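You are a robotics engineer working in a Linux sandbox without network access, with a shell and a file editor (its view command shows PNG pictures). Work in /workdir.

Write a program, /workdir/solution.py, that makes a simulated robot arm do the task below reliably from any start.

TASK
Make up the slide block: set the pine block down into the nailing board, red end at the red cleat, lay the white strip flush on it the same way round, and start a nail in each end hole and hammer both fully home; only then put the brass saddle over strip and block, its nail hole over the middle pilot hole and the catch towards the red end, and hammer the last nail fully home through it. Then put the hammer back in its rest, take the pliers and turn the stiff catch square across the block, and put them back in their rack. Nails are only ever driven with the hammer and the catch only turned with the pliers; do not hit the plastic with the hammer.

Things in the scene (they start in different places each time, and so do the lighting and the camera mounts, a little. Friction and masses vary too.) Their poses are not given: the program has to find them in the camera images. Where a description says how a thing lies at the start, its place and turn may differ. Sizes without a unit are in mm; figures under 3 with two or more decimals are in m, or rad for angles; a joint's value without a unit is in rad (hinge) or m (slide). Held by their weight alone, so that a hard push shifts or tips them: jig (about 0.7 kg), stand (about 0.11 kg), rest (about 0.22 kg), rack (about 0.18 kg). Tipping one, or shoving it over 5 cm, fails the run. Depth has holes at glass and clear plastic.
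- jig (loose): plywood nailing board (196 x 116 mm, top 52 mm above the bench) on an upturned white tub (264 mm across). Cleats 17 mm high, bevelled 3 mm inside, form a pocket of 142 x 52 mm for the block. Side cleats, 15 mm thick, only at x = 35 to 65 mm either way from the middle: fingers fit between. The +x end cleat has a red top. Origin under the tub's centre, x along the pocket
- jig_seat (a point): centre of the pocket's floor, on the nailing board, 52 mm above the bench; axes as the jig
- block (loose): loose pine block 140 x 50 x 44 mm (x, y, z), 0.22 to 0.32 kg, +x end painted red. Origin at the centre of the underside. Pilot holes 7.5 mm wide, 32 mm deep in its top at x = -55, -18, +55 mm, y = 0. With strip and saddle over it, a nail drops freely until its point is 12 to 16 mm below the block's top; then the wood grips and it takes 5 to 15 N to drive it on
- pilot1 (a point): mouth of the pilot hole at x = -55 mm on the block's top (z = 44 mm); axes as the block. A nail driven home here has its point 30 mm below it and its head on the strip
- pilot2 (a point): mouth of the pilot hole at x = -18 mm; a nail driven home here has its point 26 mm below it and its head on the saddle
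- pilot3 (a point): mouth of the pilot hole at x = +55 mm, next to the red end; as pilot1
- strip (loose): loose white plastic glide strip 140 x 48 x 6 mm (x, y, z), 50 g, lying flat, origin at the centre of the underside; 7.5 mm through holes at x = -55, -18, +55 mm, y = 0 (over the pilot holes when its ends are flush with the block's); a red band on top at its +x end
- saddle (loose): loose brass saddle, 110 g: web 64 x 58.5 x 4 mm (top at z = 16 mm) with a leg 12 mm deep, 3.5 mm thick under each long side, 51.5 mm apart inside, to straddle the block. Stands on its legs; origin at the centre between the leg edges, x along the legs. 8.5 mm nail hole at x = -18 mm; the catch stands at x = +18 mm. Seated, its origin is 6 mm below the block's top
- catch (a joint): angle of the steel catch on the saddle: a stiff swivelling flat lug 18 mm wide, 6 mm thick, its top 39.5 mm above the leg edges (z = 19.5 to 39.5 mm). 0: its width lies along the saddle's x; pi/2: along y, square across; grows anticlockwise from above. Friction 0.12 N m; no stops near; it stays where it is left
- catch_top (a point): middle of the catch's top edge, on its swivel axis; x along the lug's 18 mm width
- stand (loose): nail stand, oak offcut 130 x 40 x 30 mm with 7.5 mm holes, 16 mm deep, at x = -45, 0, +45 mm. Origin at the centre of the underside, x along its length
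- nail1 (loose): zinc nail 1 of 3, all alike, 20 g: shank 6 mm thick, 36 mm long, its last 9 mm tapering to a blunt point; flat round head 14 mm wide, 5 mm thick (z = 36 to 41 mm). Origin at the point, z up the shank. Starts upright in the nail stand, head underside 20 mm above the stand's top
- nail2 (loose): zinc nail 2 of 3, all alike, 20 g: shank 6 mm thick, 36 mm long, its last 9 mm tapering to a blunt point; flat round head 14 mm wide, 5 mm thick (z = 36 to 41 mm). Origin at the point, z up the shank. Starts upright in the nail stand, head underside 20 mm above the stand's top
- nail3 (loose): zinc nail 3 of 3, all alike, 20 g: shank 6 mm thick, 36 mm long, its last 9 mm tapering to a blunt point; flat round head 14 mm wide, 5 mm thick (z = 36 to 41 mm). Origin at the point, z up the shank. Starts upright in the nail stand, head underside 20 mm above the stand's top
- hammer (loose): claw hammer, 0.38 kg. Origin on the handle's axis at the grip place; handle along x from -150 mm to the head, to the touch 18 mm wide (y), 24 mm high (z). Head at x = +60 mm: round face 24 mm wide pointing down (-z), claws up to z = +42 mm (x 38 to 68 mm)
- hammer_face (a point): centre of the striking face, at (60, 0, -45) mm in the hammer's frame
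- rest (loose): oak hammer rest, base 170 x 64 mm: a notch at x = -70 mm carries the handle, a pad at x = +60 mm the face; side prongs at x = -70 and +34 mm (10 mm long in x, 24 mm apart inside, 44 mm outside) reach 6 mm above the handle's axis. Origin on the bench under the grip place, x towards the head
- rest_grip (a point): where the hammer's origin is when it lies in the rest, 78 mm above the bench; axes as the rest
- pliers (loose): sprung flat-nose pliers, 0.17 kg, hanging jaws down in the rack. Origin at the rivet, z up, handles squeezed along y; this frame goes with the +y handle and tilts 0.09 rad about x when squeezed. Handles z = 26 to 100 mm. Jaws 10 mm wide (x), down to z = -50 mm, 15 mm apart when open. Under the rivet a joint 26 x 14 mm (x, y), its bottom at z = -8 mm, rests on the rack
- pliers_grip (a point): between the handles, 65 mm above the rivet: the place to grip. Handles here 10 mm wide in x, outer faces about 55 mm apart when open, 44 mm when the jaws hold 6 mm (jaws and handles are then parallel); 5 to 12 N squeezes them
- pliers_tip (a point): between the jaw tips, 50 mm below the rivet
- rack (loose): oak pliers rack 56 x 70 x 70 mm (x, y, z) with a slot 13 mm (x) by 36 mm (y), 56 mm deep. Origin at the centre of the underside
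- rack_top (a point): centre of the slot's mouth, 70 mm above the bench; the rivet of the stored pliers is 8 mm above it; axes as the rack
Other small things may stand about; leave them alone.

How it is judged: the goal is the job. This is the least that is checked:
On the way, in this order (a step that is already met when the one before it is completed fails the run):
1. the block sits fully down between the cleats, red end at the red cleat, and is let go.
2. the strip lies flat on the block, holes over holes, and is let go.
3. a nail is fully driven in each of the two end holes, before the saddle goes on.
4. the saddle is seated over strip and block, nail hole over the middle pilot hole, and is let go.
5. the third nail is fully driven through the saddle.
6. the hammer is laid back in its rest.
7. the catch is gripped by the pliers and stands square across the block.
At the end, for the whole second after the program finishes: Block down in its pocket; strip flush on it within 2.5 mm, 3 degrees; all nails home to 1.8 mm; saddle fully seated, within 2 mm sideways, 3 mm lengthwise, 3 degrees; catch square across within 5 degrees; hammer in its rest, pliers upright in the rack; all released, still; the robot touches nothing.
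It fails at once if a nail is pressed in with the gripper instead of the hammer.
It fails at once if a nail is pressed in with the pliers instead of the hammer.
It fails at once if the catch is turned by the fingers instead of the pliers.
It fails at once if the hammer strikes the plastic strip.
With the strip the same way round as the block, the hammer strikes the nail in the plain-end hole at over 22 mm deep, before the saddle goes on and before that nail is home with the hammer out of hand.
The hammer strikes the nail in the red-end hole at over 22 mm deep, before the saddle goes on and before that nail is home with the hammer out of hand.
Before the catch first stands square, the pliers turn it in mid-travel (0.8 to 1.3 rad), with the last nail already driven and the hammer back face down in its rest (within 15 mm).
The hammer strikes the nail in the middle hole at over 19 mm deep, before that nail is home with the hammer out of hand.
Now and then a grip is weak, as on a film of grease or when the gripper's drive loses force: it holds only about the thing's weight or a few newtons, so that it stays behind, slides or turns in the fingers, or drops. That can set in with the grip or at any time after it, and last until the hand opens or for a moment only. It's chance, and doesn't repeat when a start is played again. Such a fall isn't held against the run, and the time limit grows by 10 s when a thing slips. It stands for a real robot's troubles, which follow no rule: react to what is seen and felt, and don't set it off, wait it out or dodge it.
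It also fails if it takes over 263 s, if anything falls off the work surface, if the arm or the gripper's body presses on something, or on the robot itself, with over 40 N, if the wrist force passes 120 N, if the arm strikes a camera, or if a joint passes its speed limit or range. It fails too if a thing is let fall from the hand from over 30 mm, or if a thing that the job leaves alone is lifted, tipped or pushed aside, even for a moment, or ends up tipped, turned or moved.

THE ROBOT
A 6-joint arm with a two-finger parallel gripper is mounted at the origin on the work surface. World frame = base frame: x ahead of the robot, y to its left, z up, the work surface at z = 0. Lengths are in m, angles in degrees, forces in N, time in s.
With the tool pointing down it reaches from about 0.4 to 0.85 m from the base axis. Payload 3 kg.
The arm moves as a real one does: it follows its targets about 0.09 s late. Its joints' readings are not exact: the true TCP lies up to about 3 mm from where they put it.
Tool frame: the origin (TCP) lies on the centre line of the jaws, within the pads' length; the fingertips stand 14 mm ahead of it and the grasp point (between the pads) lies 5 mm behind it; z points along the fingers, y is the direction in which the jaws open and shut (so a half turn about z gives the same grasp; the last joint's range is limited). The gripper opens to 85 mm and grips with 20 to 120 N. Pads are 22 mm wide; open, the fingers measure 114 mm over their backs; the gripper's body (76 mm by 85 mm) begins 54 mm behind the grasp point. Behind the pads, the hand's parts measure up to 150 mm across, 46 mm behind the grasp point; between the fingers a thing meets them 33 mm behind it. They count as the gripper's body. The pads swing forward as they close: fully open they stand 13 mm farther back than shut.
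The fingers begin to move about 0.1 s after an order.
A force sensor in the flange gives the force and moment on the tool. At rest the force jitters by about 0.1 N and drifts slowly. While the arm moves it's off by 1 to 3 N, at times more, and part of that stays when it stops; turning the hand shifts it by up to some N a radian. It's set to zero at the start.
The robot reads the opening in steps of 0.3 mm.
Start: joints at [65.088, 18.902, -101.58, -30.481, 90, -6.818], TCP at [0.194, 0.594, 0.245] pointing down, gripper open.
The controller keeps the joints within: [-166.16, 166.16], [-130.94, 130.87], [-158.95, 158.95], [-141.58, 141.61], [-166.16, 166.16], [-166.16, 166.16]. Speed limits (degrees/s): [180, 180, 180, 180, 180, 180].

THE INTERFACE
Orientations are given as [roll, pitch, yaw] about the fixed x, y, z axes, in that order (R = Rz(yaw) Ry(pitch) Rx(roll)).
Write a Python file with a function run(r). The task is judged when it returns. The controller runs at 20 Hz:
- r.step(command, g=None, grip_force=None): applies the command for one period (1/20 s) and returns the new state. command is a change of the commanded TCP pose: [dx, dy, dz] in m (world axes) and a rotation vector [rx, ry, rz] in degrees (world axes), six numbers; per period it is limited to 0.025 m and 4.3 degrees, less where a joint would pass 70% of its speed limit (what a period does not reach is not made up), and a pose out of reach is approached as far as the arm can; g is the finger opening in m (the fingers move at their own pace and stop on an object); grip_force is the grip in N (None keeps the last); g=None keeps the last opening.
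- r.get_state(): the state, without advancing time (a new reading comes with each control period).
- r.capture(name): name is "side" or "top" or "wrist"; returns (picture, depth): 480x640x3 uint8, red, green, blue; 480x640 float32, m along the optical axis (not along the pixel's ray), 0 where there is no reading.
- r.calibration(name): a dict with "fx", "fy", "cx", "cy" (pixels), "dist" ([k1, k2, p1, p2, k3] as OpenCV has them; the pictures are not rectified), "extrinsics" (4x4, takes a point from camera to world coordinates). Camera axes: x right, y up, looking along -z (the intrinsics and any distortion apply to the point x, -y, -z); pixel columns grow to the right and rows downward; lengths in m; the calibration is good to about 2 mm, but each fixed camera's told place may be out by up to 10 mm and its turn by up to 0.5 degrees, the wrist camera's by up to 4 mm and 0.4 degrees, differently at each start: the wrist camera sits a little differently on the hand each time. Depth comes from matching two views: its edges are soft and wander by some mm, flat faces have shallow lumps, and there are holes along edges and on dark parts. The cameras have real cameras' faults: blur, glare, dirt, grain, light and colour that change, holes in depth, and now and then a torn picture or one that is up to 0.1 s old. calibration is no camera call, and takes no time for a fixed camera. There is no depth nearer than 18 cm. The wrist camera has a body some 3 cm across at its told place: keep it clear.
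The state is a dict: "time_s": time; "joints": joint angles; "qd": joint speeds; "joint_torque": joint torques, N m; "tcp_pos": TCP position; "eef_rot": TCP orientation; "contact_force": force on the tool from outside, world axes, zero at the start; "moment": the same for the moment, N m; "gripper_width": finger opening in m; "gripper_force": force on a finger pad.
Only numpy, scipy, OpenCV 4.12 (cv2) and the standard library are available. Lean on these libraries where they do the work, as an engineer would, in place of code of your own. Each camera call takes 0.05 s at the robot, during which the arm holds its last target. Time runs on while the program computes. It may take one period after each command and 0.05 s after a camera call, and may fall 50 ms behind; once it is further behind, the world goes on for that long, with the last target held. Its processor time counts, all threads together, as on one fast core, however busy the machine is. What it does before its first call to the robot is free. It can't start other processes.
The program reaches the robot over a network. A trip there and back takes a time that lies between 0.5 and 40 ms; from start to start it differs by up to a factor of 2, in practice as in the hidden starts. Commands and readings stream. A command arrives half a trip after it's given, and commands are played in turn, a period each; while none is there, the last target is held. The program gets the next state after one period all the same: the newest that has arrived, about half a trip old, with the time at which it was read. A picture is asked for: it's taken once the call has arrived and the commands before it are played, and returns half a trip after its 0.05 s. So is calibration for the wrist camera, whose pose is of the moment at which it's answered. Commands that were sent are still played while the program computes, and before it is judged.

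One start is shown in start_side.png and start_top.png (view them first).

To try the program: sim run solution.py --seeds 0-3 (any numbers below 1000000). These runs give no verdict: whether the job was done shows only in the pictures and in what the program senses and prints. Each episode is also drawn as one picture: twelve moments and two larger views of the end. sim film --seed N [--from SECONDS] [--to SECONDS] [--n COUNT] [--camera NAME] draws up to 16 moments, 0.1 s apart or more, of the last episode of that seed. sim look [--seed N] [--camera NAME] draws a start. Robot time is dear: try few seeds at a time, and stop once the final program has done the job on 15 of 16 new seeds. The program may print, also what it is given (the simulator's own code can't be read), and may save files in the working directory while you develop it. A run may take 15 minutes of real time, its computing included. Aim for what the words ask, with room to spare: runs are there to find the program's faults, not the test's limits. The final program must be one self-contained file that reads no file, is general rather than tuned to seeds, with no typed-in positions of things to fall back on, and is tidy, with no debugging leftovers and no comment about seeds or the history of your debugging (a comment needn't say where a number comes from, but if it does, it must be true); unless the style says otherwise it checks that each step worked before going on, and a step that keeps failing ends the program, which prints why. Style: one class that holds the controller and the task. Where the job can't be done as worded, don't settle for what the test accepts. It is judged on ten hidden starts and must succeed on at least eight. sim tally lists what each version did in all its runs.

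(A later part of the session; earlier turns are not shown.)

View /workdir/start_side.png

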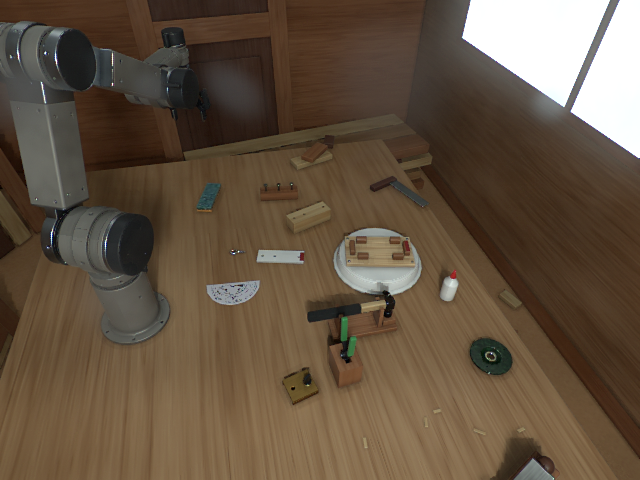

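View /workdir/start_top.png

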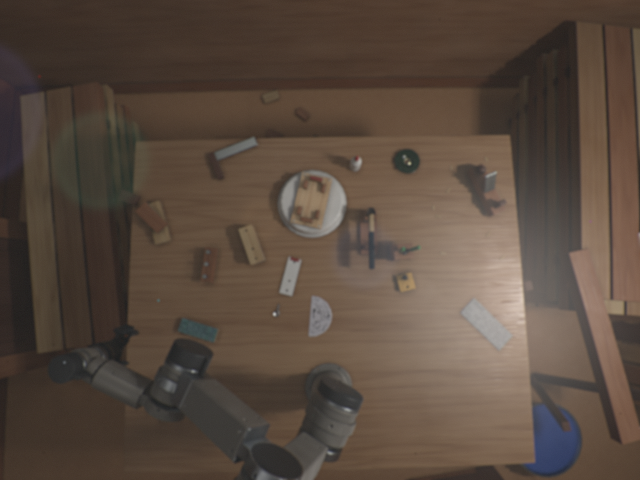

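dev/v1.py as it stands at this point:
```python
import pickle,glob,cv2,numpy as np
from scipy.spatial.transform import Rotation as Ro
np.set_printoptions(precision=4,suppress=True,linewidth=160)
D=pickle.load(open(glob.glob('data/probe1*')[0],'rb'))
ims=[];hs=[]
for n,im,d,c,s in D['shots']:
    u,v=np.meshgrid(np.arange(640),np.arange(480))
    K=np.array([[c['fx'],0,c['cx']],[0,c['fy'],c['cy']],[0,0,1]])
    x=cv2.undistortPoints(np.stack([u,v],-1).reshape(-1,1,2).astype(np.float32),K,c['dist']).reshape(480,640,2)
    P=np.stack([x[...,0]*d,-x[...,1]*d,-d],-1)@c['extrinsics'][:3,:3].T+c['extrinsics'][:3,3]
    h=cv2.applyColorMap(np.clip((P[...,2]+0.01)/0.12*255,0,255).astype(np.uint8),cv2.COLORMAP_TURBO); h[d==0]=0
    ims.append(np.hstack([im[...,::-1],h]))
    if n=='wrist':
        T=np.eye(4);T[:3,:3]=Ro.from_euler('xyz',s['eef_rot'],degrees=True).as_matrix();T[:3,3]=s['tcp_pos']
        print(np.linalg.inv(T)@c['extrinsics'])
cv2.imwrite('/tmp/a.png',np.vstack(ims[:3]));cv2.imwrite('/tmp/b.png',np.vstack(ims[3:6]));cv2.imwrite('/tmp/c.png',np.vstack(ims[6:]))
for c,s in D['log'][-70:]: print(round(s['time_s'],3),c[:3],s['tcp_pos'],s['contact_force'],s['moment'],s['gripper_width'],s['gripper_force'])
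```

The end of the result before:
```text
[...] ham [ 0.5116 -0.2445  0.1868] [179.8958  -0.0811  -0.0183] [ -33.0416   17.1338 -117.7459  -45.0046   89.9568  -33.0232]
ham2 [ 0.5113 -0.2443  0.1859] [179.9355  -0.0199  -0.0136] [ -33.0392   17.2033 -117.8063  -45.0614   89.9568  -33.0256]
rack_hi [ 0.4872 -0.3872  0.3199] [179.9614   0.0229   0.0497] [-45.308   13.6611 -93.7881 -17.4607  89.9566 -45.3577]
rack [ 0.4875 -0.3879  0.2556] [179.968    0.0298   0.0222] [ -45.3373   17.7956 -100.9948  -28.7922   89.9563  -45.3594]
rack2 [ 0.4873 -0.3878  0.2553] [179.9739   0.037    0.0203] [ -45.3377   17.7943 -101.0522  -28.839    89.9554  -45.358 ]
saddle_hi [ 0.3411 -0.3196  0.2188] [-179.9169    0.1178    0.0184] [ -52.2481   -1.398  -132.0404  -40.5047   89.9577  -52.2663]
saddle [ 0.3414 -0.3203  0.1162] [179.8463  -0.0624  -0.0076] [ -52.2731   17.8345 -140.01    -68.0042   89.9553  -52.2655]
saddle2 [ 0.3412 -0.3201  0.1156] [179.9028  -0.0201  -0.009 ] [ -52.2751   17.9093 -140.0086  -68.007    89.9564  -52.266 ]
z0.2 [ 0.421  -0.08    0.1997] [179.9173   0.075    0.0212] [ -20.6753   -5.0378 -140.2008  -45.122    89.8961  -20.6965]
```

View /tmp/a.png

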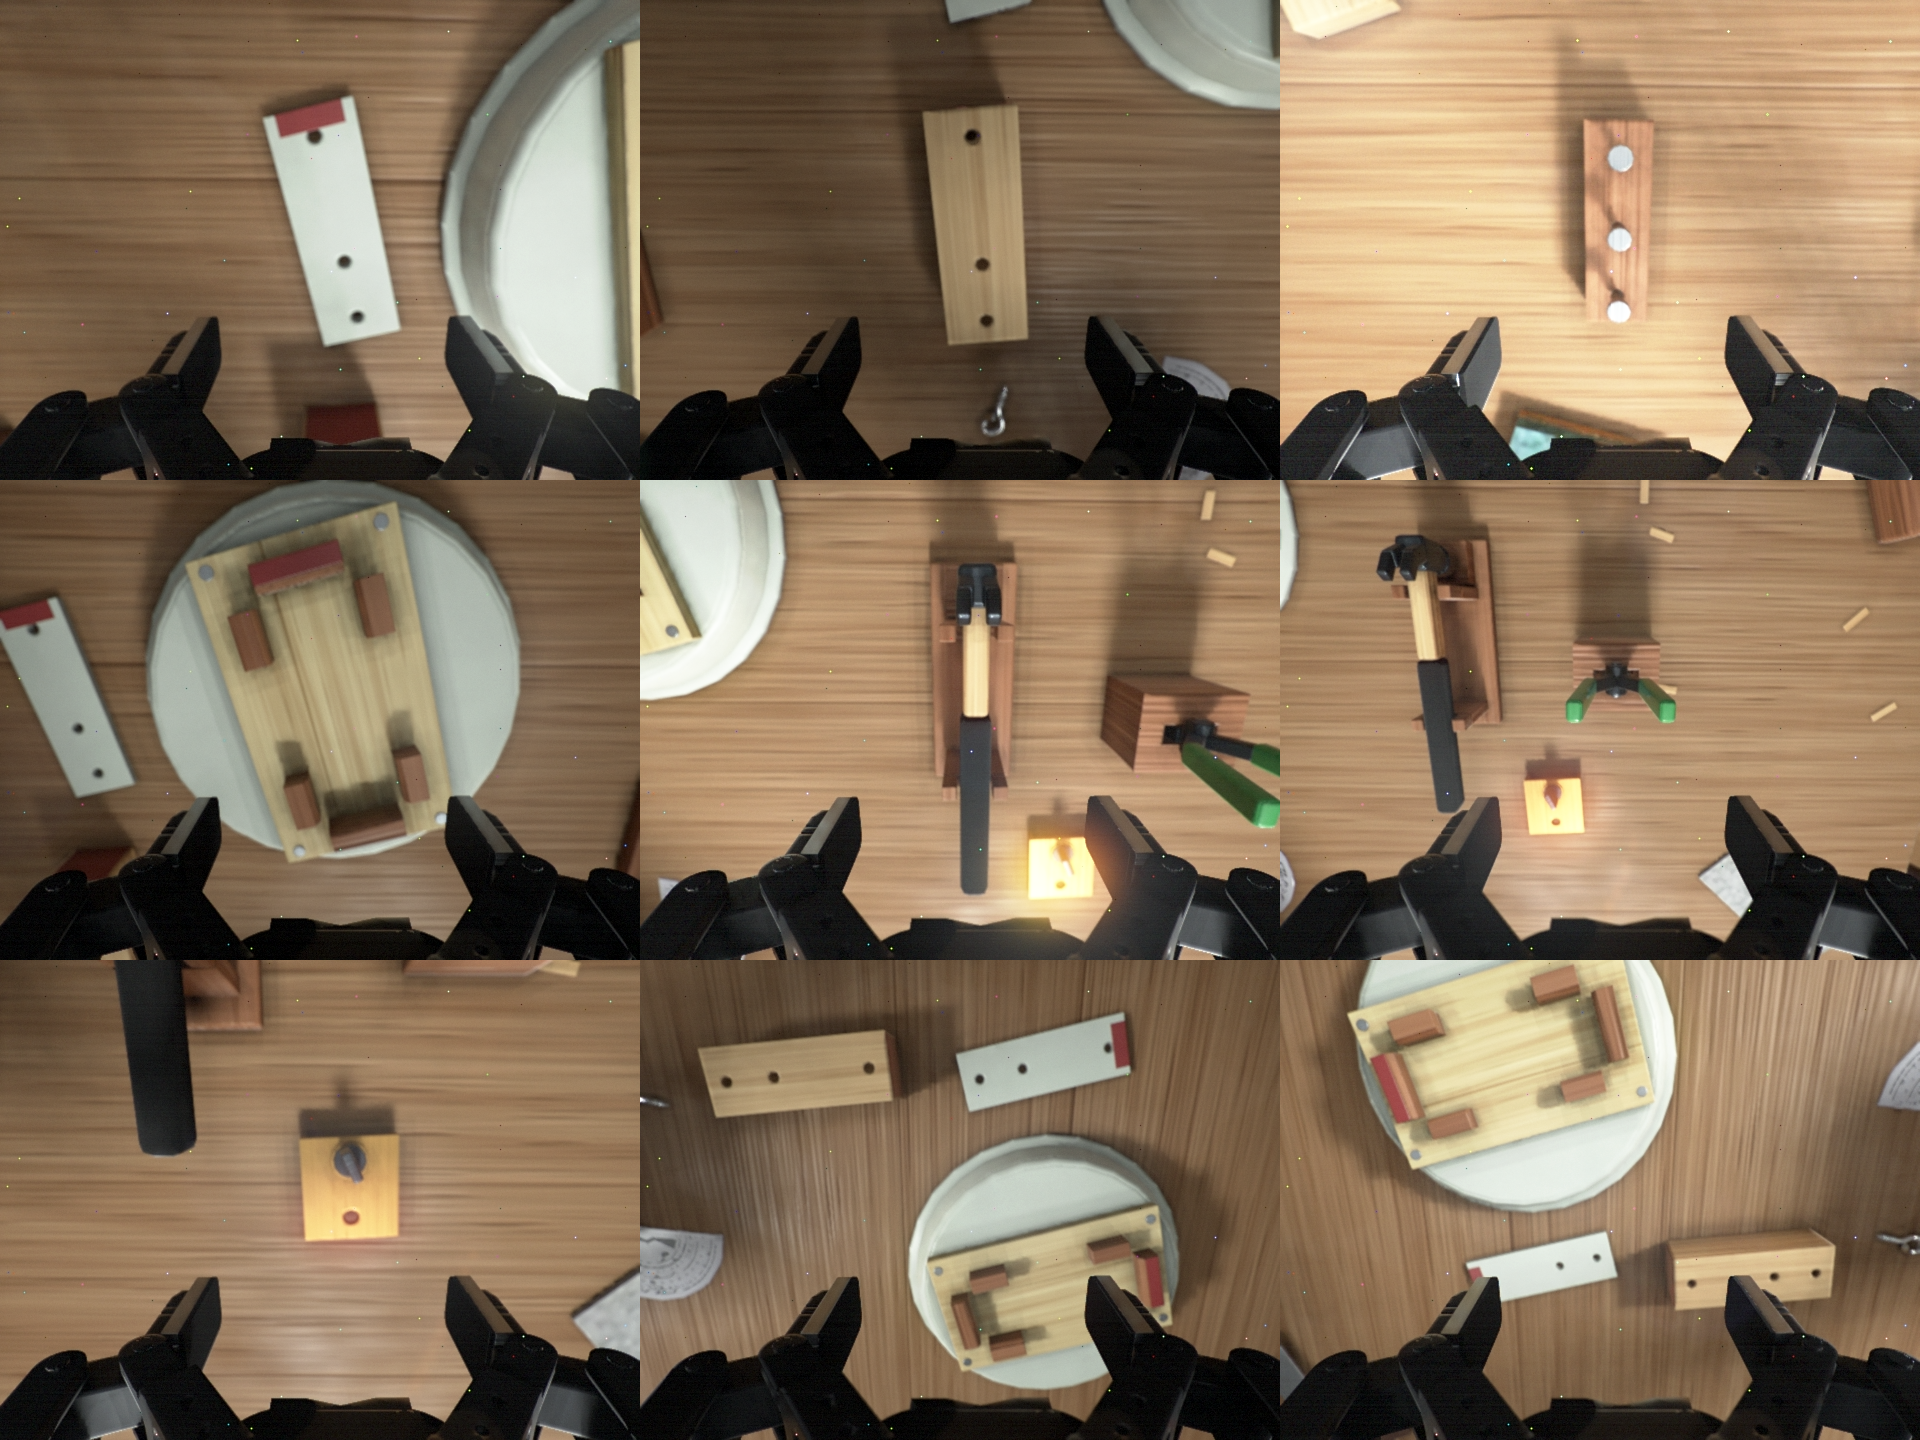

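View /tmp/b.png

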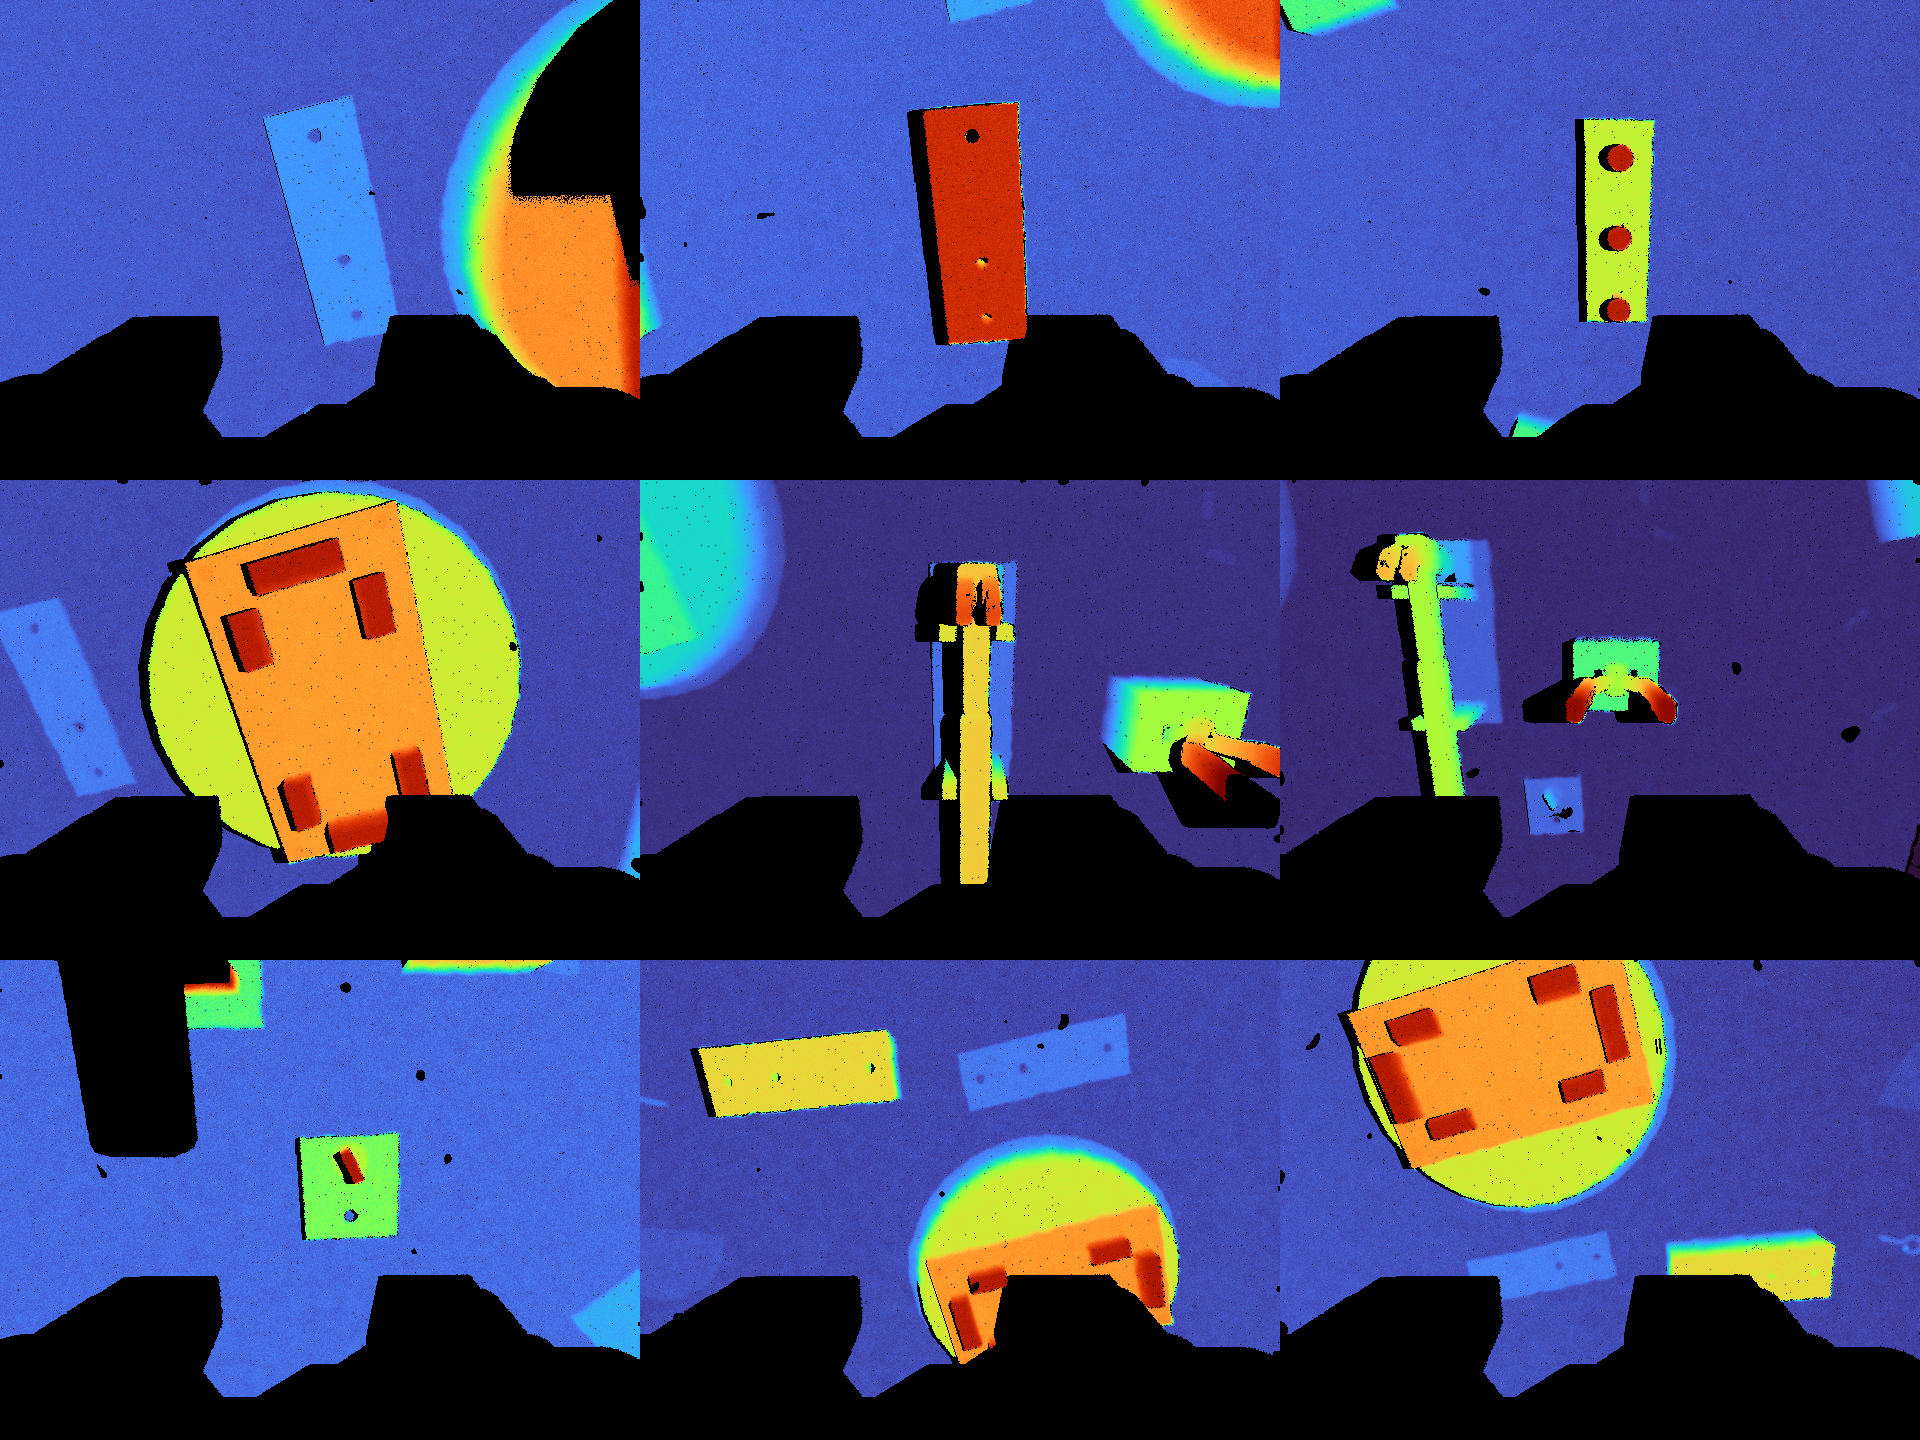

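```bash
cd /workdir; cat > dev/cal.py <<'E'
import pickle,glob,cv2,numpy as np,time,itertools
from scipy.spatial.transform import Rotation as Ro
from scipy.optimize import least_squares
np.set_printoptions(precision=3,suppress=True,linewidth=160)
cv2.setNumThreads(1)
D=pickle.load(open('data/probe2s.pkl','rb'))
sift=cv2.SIFT_create(800,contrastThreshold=0.015,enable_precise_upscale=True)
V={}
for t,im,d,c,s in D['shots']:
    t0=time.time()
    K=np.array([[c['fx'],0,c['cx']],[0,c['fy'],c['cy']],[0,0,1]])
    g=cv2.medianBlur(cv2.cvtColor(im,cv2.COLOR_RGB2GRAY),3)
    dm=cv2.medianBlur(d,5); k=np.ones((7,7),np.uint8)
    flat=((cv2.dilate(dm,k)-cv2.erode(dm,k))<0.004)&(dm>0)
    kp,de=sift.detectAndCompute(g,flat.astype(np.uint8))
    uv=np.array([k.pt for k in kp]);x=cv2.undistortPoints(uv[:,None],K,c['dist'])[:,0]
    db=cv2.blur(dm,(5,5))
    z=db[uv[:,1].round().astype(int),uv[:,0].round().astype(int)]
    T=np.eye(4);T[:3,:3]=Ro.from_euler('xyz',s['eef_rot'],degrees=True).as_matrix();T[:3,3]=s['tcp_pos']
    X=np.linalg.inv(T)@c['extrinsics']
    u,v=np.meshgrid(np.arange(4,640,12),np.arange(4,480,12));xx=cv2.undistortPoints(np.stack([u,v],-1).reshape(-1,1,2).astype(float),K,c['dist'])[:,0];zz=db[v,u].ravel()
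    B=np.c_[xx[:,0]*zz,-xx[:,1]*zz,-zz][flat[v,u].ravel()]
    W=B@c['extrinsics'][:3,:3].T+c['extrinsics'][:3,3];B=B[abs(W[:,2]-0.0012)<0.003]
    V[t]=dict(P=np.c_[x[:,0]*z,-x[:,1]*z,-z],de=de,T=T,X=X,B=B)
print(time.time()-t0)
X0=V['yaw0']['X']
def XX(p):
    d=np.eye(4);d[:3,:3]=Ro.from_rotvec(p[3:6],degrees=True).as_matrix();X=X0.copy();X[:3,:3]=d[:3,:3]@X0[:3,:3];X[:3,3]+=p[:3]/1000;return X
def tf(T,P): return P@T[:3,:3].T+T[:3,3]
def pairs(ns):
    out=[]
    for a,b in itertools.combinations(ns,2):
        A,B=V[a],V[b]
        m=cv2.BFMatcher(cv2.NORM_L2,True).match(A['de'],B['de'])
        i=[k.queryIdx for k in m];j=[k.trainIdx for k in m]
        e=tf(A['T']@X0,A['P'][i])-tf(B['T']@X0,B['P'][j]);ok=np.linalg.norm(e,axis=1)<0.014
        if ok.sum()>5: out.append((a,b,A['P'][i][ok],B['P'][j][ok]))
    return out
def solve(ns,scale=False):
    pr=pairs(ns)
    def res(p):
        X=XX(p);s=1+p[6]/100*scale
        return np.concatenate([((tf(V[a]['T']@X,A*s)-tf(V[b]['T']@X,B*s))*1000).ravel() for a,b,A,B in pr]+[p*0.05])
    r=least_squares(res,np.zeros(7),loss='cauchy',f_scale=0.5)
    print(ns,r.x,np.median(abs(r.fun)),[len(x[2]) for x in pr]);return r.x
solve(['yaw90','yaw45','yaw0','yaw-45','yaw-90'])
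solve(['yaw90','yaw0']);solve(['yaw-90','yaw0']);solve(['yaw-90','yaw90']);solve(['yaw45','yaw-45'])
solve(['yaw90','yaw45','yaw0','yaw-45','yaw-90','pitch20','pitch-20'])
solve(['yaw90','yaw45','yaw0','yaw-45','yaw-90','block_hi','jig_hi','strip_hi'])
p=solve(['yaw90','yaw45','yaw0','yaw-45','yaw-90','block_hi','jig_hi','strip_hi','block2','jig2','strip2','pitch20','pitch-20'],True)
p=solve(['yaw90','yaw45','yaw0','yaw-45','yaw-90','block_hi','jig_hi','strip_hi'])
X=XX(p)
for t,v in V.items():
    W=tf(v['T']@X,v['B']);A=np.c_[W[:,:2]-v['T'][:2,3],np.ones(len(W))];w=np.linalg.lstsq(A,W[:,2],rcond=None)[0];print(t,w*1000,np.std(A@w-W[:,2])*1000)
for n in ('strip','block','stand','jig','ham','rack','saddle'):
    for a,b,A,B in pairs([n+'_hi',n,n+'2']):
        e=(tf(V[a]['T']@X,A)-tf(V[b]['T']@X,B))*1000;print(a,b,len(e),np.median(e,0),np.median(abs(e-np.median(e,0)),0))
E
python3 dev/cal.py
```

```text
0.11219310760498047
['yaw90', 'yaw45', 'yaw0', 'yaw-45', 'yaw-90'] [ 0.139  5.083  4.124 -0.104  0.129  0.849  0.   ] 0.34870383865512333 [84, 52, 50, 32, 77, 67, 46, 76, 58, 87]
['yaw90', 'yaw0'] [-0.051  3.769  0.    -0.088  0.129 -0.19   0.   ] 0.36522482412365553 [52]
['yaw-90', 'yaw0'] [-0.461 18.82  -0.006 -0.134  0.126 11.153  0.   ] 0.34036504171852666 [58]
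['yaw-90', 'yaw90'] [ 0.154 -0.118  0.    -0.131  0.092 -2.884  0.   ] 0.2828357078039079 [32]
['yaw45', 'yaw-45'] [-0.076  2.549 -0.002 -0.093  0.166 -1.058  0.   ] 0.29619392823602986 [67]
['yaw90', 'yaw45', 'yaw0', 'yaw-45', 'yaw-90', 'pitch20', 'pitch-20'] [ 0.112  2.944  1.076 -0.104  0.128 -0.729  0.   ] 0.3706458411381446 [84, 52, 50, 32, 16, 27, 77, 67, 46, 33, 44, 76, 58, 45, 63, 87, 32, 45, 24, 42, 19]
['yaw90', 'yaw45', 'yaw0', 'yaw-45', 'yaw-90', 'block_hi', 'jig_hi', 'strip_hi'] [ 0.281  3.275  2.002 -0.089  0.098 -0.553  0.   ] 0.4025551100824143 [84, 52, 50, 32, 55, 30, 54, 77, 67, 46, 37, 41, 72, 76, 58, 22, 70, 70, 87, 20, 60, 55, 24, 54, 26, 6, 16, 45]
['yaw90', 'yaw45', 'yaw0', 'yaw-45', 'yaw-90', 'block_hi', 'jig_hi', 'strip_hi', 'block2', 'jig2', 'strip2', 'pitch20', 'pitch-20'] [ 0.544  3.206  0.813 -0.095  0.084 -0.565  0.233] 0.405065411705513 [84, 52, 50, 32, 55, 30, 54, 26, 18, 24, 16, 27, 77, 67, 46, 37, 41, 72, 22, 33, 32, 33, 44, 76, 58, 22, 70, 70, 46, 23, 45, 63, 87, 20, 60, 55, 38, 20, 32, 45, 24, 54, 26, 8, 35, 11, 24, 42, 6, 16, 69, 12, 10, 45, 78, 15, 28, 35, 6, 37, 48, 31, 37, 13, 14, 26, 14, 9, 19]
['yaw90', 'yaw45', 'yaw0', 'yaw-45', 'yaw-90', 'block_hi', 'jig_hi', 'strip_hi'] [ 0.281  3.275  2.002 -0.089  0.098 -0.553  0.   ] 0.4025551100824143 [84, 52, 50, 32, 55, 30, 54, 77, 67, 46, 37, 41, 72, 76, 58, 22, 70, 70, 87, 20, 60, 55, 24, 54, 26, 6, 16, 45]
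start [ 0.455  1.476 -0.867] 0.221909964376437
yaw90 [ 1.818 -0.874 -0.883] 0.3082533097825623
yaw45 [ 1.634 -0.2   -0.939] 0.21716637901635194
yaw0 [ 1.549  0.568 -0.921] 0.21527533492230594
yaw-45 [ 1.312  1.111 -0.88 ] 0.30764002740601726
yaw-90 [ 2.436  0.914 -0.927] 0.27622695429995925
yaw0b [ 1.688  0.558 -0.927] 0.2046836112347565
pitch-20 [ 1.128  0.518 -0.868] 0.16844636028812202
pitch20 [ 1.765  1.186 -0.853] 0.27556892964253826
strip_hi [ 1.677  0.653 -0.929] 0.20110243719489793
strip [ 1.45   0.926 -1.343] 0.13901709794798756
strip2 [ 1.574  0.954 -1.226] 0.1413479592814937
block_hi [ 1.831  1.072 -0.821] 0.2565836588783317
block [ 0.803  0.8   -1.469] 0.18225911974670642
block2 [ 0.925  0.778 -1.403] 0.17643756943843913
stand_hi [ 0.89   1.782 -0.94 ] 0.2080237073169468
stand [ 0.796  1.768 -1.27 ] 0.1615703738292281
stand2 [ 0.923  1.913 -1.153] 0.15748900824312784
jig_hi [ 1.696  0.179 -0.933] 0.2071834707819533
jig [ 1.482  0.249 -1.236] 0.16838961739279437
jig2 [ 1.618  0.164 -1.113] 0.17135330146252836
ham_hi [ 1.151 -1.897 -0.654] 0.23462758261850322
ham [ 0.697 -0.557 -1.616] 0.20503885264222396
ham2 [ 1.15  -0.774 -1.295] 0.21543868463722735
rack_hi [ 0.708 -1.095 -0.825] 0.30216922925790773
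rack [ 0.911 -1.276 -1.084] 0.25137477839305894
rack2 [ 0.997 -1.358 -0.991] 0.2538880035992067
saddle_hi [ 0.946 -2.008 -0.681] 0.2586432996305195
saddle [ 0.322 -1.15  -1.565] 0.19712435231471634
saddle2 [ 0.513 -1.318 -1.43 ] 0.18417193702573256
z0.2 [ 0.756 -0.42  -1.024] 0.27476583025010504
strip_hi strip 49 [0.208 0.582 0.478] [0.179 0.435 0.222]
strip_hi strip2 48 [0.017 0.394 0.281] [0.246 0.839 0.231]
strip strip2 82 [-0.102 -0.078 -0.158] [0.119 0.198 0.11 ]
block_hi block 41 [0.357 0.723 0.796] [0.086 1.055 0.163]
block_hi block2 69 [0.325 0.323 0.61 ] [0.186 1.306 0.177]
block block2 85 [ 0.003  0.086 -0.093] [0.087 0.298 0.127]
stand_hi stand 65 [ 0.205 -0.041  0.376] [0.165 1.24  0.17 ]
stand_hi stand2 53 [0.109 0.184 0.201] [0.17  1.042 0.127]
stand stand2 103 [-0.094 -0.093 -0.141] [0.183 0.252 0.132]
jig_hi jig 79 [ 0.261 -0.156  0.304] [0.567 0.638 0.137]
jig_hi jig2 78 [ 0.091 -0.173  0.166] [0.366 0.48  0.175]
jig jig2 133 [-0.069 -0.023 -0.078] [0.131 0.153 0.129]
ham_hi ham 101 [ 0.269 -0.609  1.036] [0.157 0.432 0.241]
ham_hi ham2 104 [ 0.093 -0.484  0.711] [0.169 0.454 0.222]
ham ham2 169 [-0.171  0.065 -0.321] [0.099 0.312 0.145]
rack_hi rack 84 [ 0.033 -0.312  0.196] [0.194 0.526 0.266]
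rack_hi rack2 86 [-0.053 -0.148  0.092] [0.208 0.562 0.225]
rack rack2 155 [-0.03   0.009 -0.077] [0.114 0.361 0.214]
saddle_hi saddle 54 [ 0.244 -0.452  0.899] [0.131 1.043 0.192]
saddle_hi saddle2 52 [ 0.133 -0.584  0.761] [0.176 1.058 0.181]
saddle saddle2 103 [-0.044  0.035 -0.184] [0.086 0.318 0.119]
```

```bash
cd /workdir; cat > dev/fit1.py <<'E'
import pickle,glob,cv2,numpy as np,time
from scipy.spatial.transform import Rotation as Ro
from scipy.optimize import least_squares
np.set_printoptions(precision=2,suppress=True,linewidth=160)
D=pickle.load(open('data/probe2s.pkl','rb'))
def tf(T,P): return P@T[:3,:3].T+T[:3,3]
def pose(x,y,z,a):
    T=np.eye(4);T[:3,:3]=Ro.from_euler('z',a,degrees=True).as_matrix();T[:3,3]=x,y,z;return T
V={}
p=np.array([0.281,3.275,1.0,-0.095,0.11,-0.553])
X0=None
for t,im,d,c,s in D['shots']:
    K=np.array([[c['fx'],0,c['cx']],[0,c['fy'],c['cy']],[0,0,1]])
    T=np.eye(4);T[:3,:3]=Ro.from_euler('xyz',s['eef_rot'],degrees=True).as_matrix();T[:3,3]=s['tcp_pos']*1000
    E=c['extrinsics'].copy();E[:3,3]*=1000
    if X0 is None:
        X0=np.linalg.inv(T)@E;X=X0.copy();X[:3,:3]=Ro.from_rotvec(p[3:],degrees=True).as_matrix()@X0[:3,:3];X[:3,3]+=p[:3];X=X@np.diag([1,-1,-1,1.]);X0=X0@np.diag([1,-1,-1,1.])
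        u,v=np.meshgrid(np.arange(640.),np.arange(480.));x=cv2.undistortPoints(np.stack([u,v],-1).reshape(-1,1,2),K,c['dist']).reshape(480,640,2);rays=np.dstack([x,np.ones((480,640))])
    cam=T@X;dm=cv2.medianBlur(d,3)*1000
    P=tf(cam,rays*dm[...,None]);B=P[::8,::8][(dm[::8,::8]>0)];B=B[abs(B[:,2])<4];z0=np.median(B[:,2]);cam[2,3]-=z0
    h=np.where(dm>0,P[...,2]-z0,-100).astype(np.float32)
    V[t]=dict(im=im,h=h,cam=cam,K=K,dist=c['dist'],d=d)
def sample(v,img,P):
    uv=cv2.projectPoints(tf(np.linalg.inv(v['cam']),P.reshape(-1,3)),np.zeros(3),np.zeros(3),v['K'],v['dist'])[0].reshape(*P.shape[:-1],2).astype(np.float32)
    return cv2.remap(img,uv,None,cv2.INTER_LINEAR)
def rect(l,w,z):
    o=[]
    for s in (-1,1):
        o+=[(x,s*w/2,z,0,s,0) for x in np.arange(-l/2+3,l/2-2.9,2)]+[(s*l/2,y,z,s,0,0) for y in np.arange(-w/2+3,w/2-2.9,2)]
    return np.array(o)
def circ(x,r,z,sg=1):
    a=np.linspace(0,2*np.pi,24,endpoint=False);return np.c_[x+r*np.cos(a),r*np.sin(a),a*0+z,sg*np.cos(a),sg*np.sin(a),a*0]
def fit(v,q,M,mode,tol=3):
    q=np.array(q,float)
    for reach in (7,3,2.5):
        T=pose(q[0],q[1],0,q[2]);P=tf(T,M[:,:3]);N=M[:,3:]@T[:3,:3].T
        s=np.linspace(-reach,reach,41)
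        if mode=='d' or reach==7:
            face=((v['cam'][:3,3]-P)*N).sum(1)>0;P[face,2]-=tol
            pr=sample(v,(v['h']>M[0,2]-tol).astype(np.float32),P[:,None]+N[:,None]*s[:,None])
            ok=(pr[:,0]>.9)&(pr[:,-1]<.1);e=(pr.mean(1)-.5)*2*reach*41/40
        else:
            g=cv2.GaussianBlur(v['im'].astype(np.float32),(0,0),0.8)
            pr=sample(v,g,P[:,None]+N[:,None]*s[:,None]);gr=np.linalg.norm(np.gradient(pr,axis=1),axis=2)
            w=np.clip(gr-0.6*gr.max(1,keepdims=True),0,None);e=(w*s).sum(1)/(w.sum(1)+1e-9);ok=gr.max(1)>1
        A=np.c_[N[:,:2],np.radians(M[:,0]*M[:,4]-M[:,1]*M[:,3]),np.ones(len(M))][ok]
        r=least_squares(lambda x:np.r_[A@x-e[ok],x*0.01],np.zeros(4),loss='cauchy',f_scale=0.4 if reach<7 else 2);q+=r.x[:3]
    return np.r_[q,r.x[3],np.median(abs(r.fun)),ok.mean()]
for n,q,M,vs in (('block',(442,208,3),rect(140,50,44),'block block2 block_hi yaw90 yaw45 yaw0'),('strip',(633,218,13),rect(140,48,6),'strip strip2 strip_hi yaw90 yaw45 yaw0'),('jig',(644,25,16),rect(196,116,52),'jig jig2 jig_hi yaw90 yaw45 yaw0 yaw-45 yaw-90'),('saddle',(363,-323,0),rect(64,58.5,16),'saddle saddle2 saddle_hi rack2')):
    for t in vs.split():
        o=fit(V[t],q,M,'d')
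        print(n,t.ljust(9),o,fit(V[t],o[:3],M,'c'),fit(V[t],o[:3],np.vstack([circ(x,3.75,M[0,2],-1) for x in (-55,-18,55)]),'c')[:4] if n in('block','strip') else '')
for t in ('yaw0','yaw45','yaw90','jig2','stand2','block2','start'):
    v=V[t];g=v['im'].astype(np.float32).sum(2);o=[]
    for c0,c1 in((202,214),(452,465)):
        pr=g[305:330,c0:c1].mean(1);gr=-np.gradient(pr);w=np.clip(gr-.4*gr.max(),0,None);r_=305+(w*np.arange(25)).sum()/w.sum()
        ray=np.r_[cv2.undistortPoints(np.array([[[(c0+c1)/2,r_]]]),v['K'],v['dist'])[0,0],1];dr=X[:3,:3]@ray;o.append(X[:3,3]+dr*(1-X[2,3])/dr[2])
    print(t,o,np.degrees(np.arctan2(o[1][0]-o[0][0],o[1][1]-o[0][1])))
E
python3 dev/fit1.py
```

```text
block block     [441.08 204.62   5.49  -0.27   0.22   1.  ] [440.3  204.61   5.52   0.01   0.08   1.  ] [440.47 204.32   5.45  -0.14]
block block2    [441.05 204.62   5.48  -0.26   0.21   1.  ] [440.33 204.58   5.52   0.05   0.07   1.  ] [440.5  204.27   5.37  -0.1 ]
block block_hi  [441.28 204.88   5.59  -0.34   0.28   1.  ] [440.49 204.74   5.51   0.13   0.09   1.  ] [440.59 204.47   5.46  -0.07]
block yaw90     [441.34 204.74   5.68  -0.37   0.33   1.  ] [440.78 204.55   5.55   0.07   0.1    1.  ] [440.83 204.3    5.45  -0.18]
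block yaw45     [441.46 204.52   5.58  -0.42   0.23   0.9 ] [441.13 204.21   5.51   0.27   0.11   1.  ] [441.13 204.13   5.48   0.02]
block yaw0      [441.51 204.24   5.59  -0.43   0.3    0.78] [440.87 204.15   5.56   0.12   0.07   0.86] [441.37 203.76   5.44   0.24]
strip strip     [633.52 216.5   14.08   0.14   0.15   0.96] [632.96 216.15  14.01   0.17   0.04   1.  ] [632.96 216.05  13.99   0.04]
strip strip2    [633.58 216.52  14.03   0.16   0.17   0.96] [632.93 216.08  14.04   0.44   0.07   1.  ] [633.09 216.1   14.01   0.28]
strip strip_hi  [633.74 216.62  13.92  -0.19   0.26   1.  ] [633.17 216.55  14.04   0.15   0.06   1.  ] [633.17 216.42  14.02   0.11]
strip yaw90     [633.62 216.31  13.93   0.03   0.32   1.  ] [633.04 216.18  14.02   0.2    0.05   1.  ] [632.72 216.06  13.99   0.18]
strip yaw45     [633.49 216.18  14.16   0.08   0.25   0.91] [633.42 216.11  14.     0.19   0.04   0.92] [633.1  215.94  14.01   0.11]
strip yaw0      [633.71 216.05  14.04  -0.01   0.35   1.  ] [633.2  215.94  14.04   0.19   0.06   1.  ] [633.09 215.74  14.05   0.17]
jig jig       [645.66  24.45  15.58  -0.5    0.2    0.88] [645.6   24.52  15.59  -0.69   0.11   0.97] 
jig jig2      [645.98  24.48  15.6   -0.48   0.19   0.88] [645.73  24.52  15.61  -0.69   0.12   0.97] 
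jig jig_hi    [645.98  25.05  15.43  -0.48   0.35   0.98] [645.88  24.55  15.53  -0.72   0.12   1.  ] 
jig yaw90     [644.99  25.15  15.61  -0.46   0.33   0.67] [645.2   25.53  15.49  -0.27   0.15   0.94] 
jig yaw45     [645.38  25.33  15.47  -0.58   0.3    0.77] [645.4   25.2   15.51  -0.24   0.15   0.93] 
jig yaw0      [646.11  25.14  15.38  -0.72   0.32   0.81] [646.35  25.27  15.61  -0.49   0.13   0.82] 
jig yaw-45    [645.57  25.06  15.58  -0.59   0.29   0.7 ] [645.52  24.3   15.62  -0.17   0.17   0.7 ] 
jig yaw-90    [645.46  24.38  15.53  -0.52   0.28   0.8 ] [643.7   24.28  15.54  -0.49   0.14   0.88] 
saddle saddle    [ 357.47 -323.      2.31   -0.2     0.24    0.39] [ 357.02 -323.81    3.17    0.38    0.1     0.53] 
saddle saddle2   [ 357.37 -323.      3.14   -0.09    0.2     0.4 ] [ 357.07 -323.85    3.11    0.38    0.08    0.52] 
saddle saddle_hi [ 357.68 -323.      4.16   -0.87    0.27    0.41] [ 357.46 -323.87    2.94    0.3     0.11    0.47] 
saddle rack2     [ 357.51 -323.03    6.12   -0.93    0.29    0.3 ] [ 357.71 -323.01    3.19    0.48    0.08    0.42] 
yaw0 [array([  9.09, -46.05,   1.  ]), array([10.44, 46.28,  1.  ])] 0.8347326211803658
yaw45 [array([  9.09, -46.05,   1.  ]), array([10.37, 46.29,  1.  ])] 0.7890120123937554
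yaw90 [array([  9.1 , -46.05,   1.  ]), array([10.36, 46.29,  1.  ])] 0.7787077913197048
jig2 [array([  8.99, -46.06,   1.  ]), array([10.32, 46.3 ,  1.  ])] 0.8219789561429373
stand2 [array([  9.08, -46.05,   1.  ]), array([10.4 , 46.29,  1.  ])] 0.8226751412185744
block2 [array([  9.12, -46.05,   1.  ]), array([10.82, 46.24,  1.  ])] 1.0554871262934697
start [array([  9.08, -46.05,   1.  ]), array([10.37, 46.29,  1.  ])] 0.7967224073725067
```

```bash
cd /workdir; cat > dev/ortho.py <<'E'
exec(open('dev/fit1.py').read().split("def sample")[0])
def cloud(t):
    v=V[t];d=cv2.medianBlur(v['d'],3)*1000
    return tf(v['cam'],rays*d[...,None])[d>0],v['im'][d>0]
def plot(ts,q,box,ax,sc=4):
    T=np.linalg.inv(pose(q[0],q[1],0,q[2]))
    P=np.vstack([cloud(t)[0] for t in ts]);C=np.vstack([cloud(t)[1] for t in ts]);P=tf(T,P)
    m=(P[:,0]>box[0])&(P[:,0]<box[1])&(P[:,1]>box[2])&(P[:,1]<box[3])&(P[:,2]>2);P=P[m];C=C[m]
    lo=np.array([box[0],box[2],0]);hi=np.array([box[1],box[3],box[4]]);a,b=ax;o=np.argsort(P[:,3-a-b]);P=P[o];C=C[o]
    W,H=int((hi[a]-lo[a])*sc),int((hi[b]-lo[b])*sc);im=np.full((H,W,3),255,np.uint8)
    for x in range(int(np.ceil(lo[a]/10))*10,int(hi[a]),10):
        im[:,int((x-lo[a])*sc)]=200
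        if x%20==0: cv2.putText(im,str(x),(int((x-lo[a])*sc),10),0,.35,(0,0,0))
    for y in range(int(np.ceil(lo[b]/10))*10,int(hi[b]),10):
        im[H-1-int((y-lo[b])*sc)]=200;cv2.putText(im,str(y),(0,H-1-int((y-lo[b])*sc)),0,.35,(0,0,0))
    col=cv2.applyColorMap(np.clip(P[:,2]/box[4]*255,0,255).astype(np.uint8),cv2.COLORMAP_TURBO)[:,0] if b==1 else C[:,::-1]
    i=np.clip(H-1-((P[:,b]-lo[b])*sc).astype(int),0,H-2);j=np.clip(((P[:,a]-lo[a])*sc).astype(int),0,W-2)
    for di,dj in((1,1),(0,1),(1,0),(0,0)): im[i+di,j+dj]=col
    return im
def sheet(rows):
    R=[np.hstack([np.pad(i,((0,max(k.shape[0] for k in r)-i.shape[0]),(0,8),(0,0))) for i in r]) for r in rows]
    return np.vstack([np.pad(i,((0,8),(0,max(k.shape[1] for k in R)-i.shape[1]),(0,0))) for i in R])
h=(['ham2','ham_hi','rack2','saddle_hi'],(541,-247,0),(-160,100,-40,40,130))
k=(['rack2','ham_hi','saddle_hi'],(506,-391,0),(-40,40,-50,50,190))
s=(['saddle2','saddle_hi','ham_hi'],(357,-328,3),(-40,40,-40,40,50))
j=(['jig2','yaw-90','yaw90'],(645.7,24.5,15.6),(-110,110,-65,65,75))
cv2.imwrite('/tmp/a.png',sheet([[plot(*h,(0,1)),plot(*s,(0,1)),plot(*s,(0,2))],[plot(*h,(0,2)),plot(*h,(1,2)),plot(*k,(0,1))],[plot(*k,(0,2)),plot(*k,(1,2)),plot(*j,(0,1))]]))
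E
python3 dev/ortho.py
```

View /tmp/a.png

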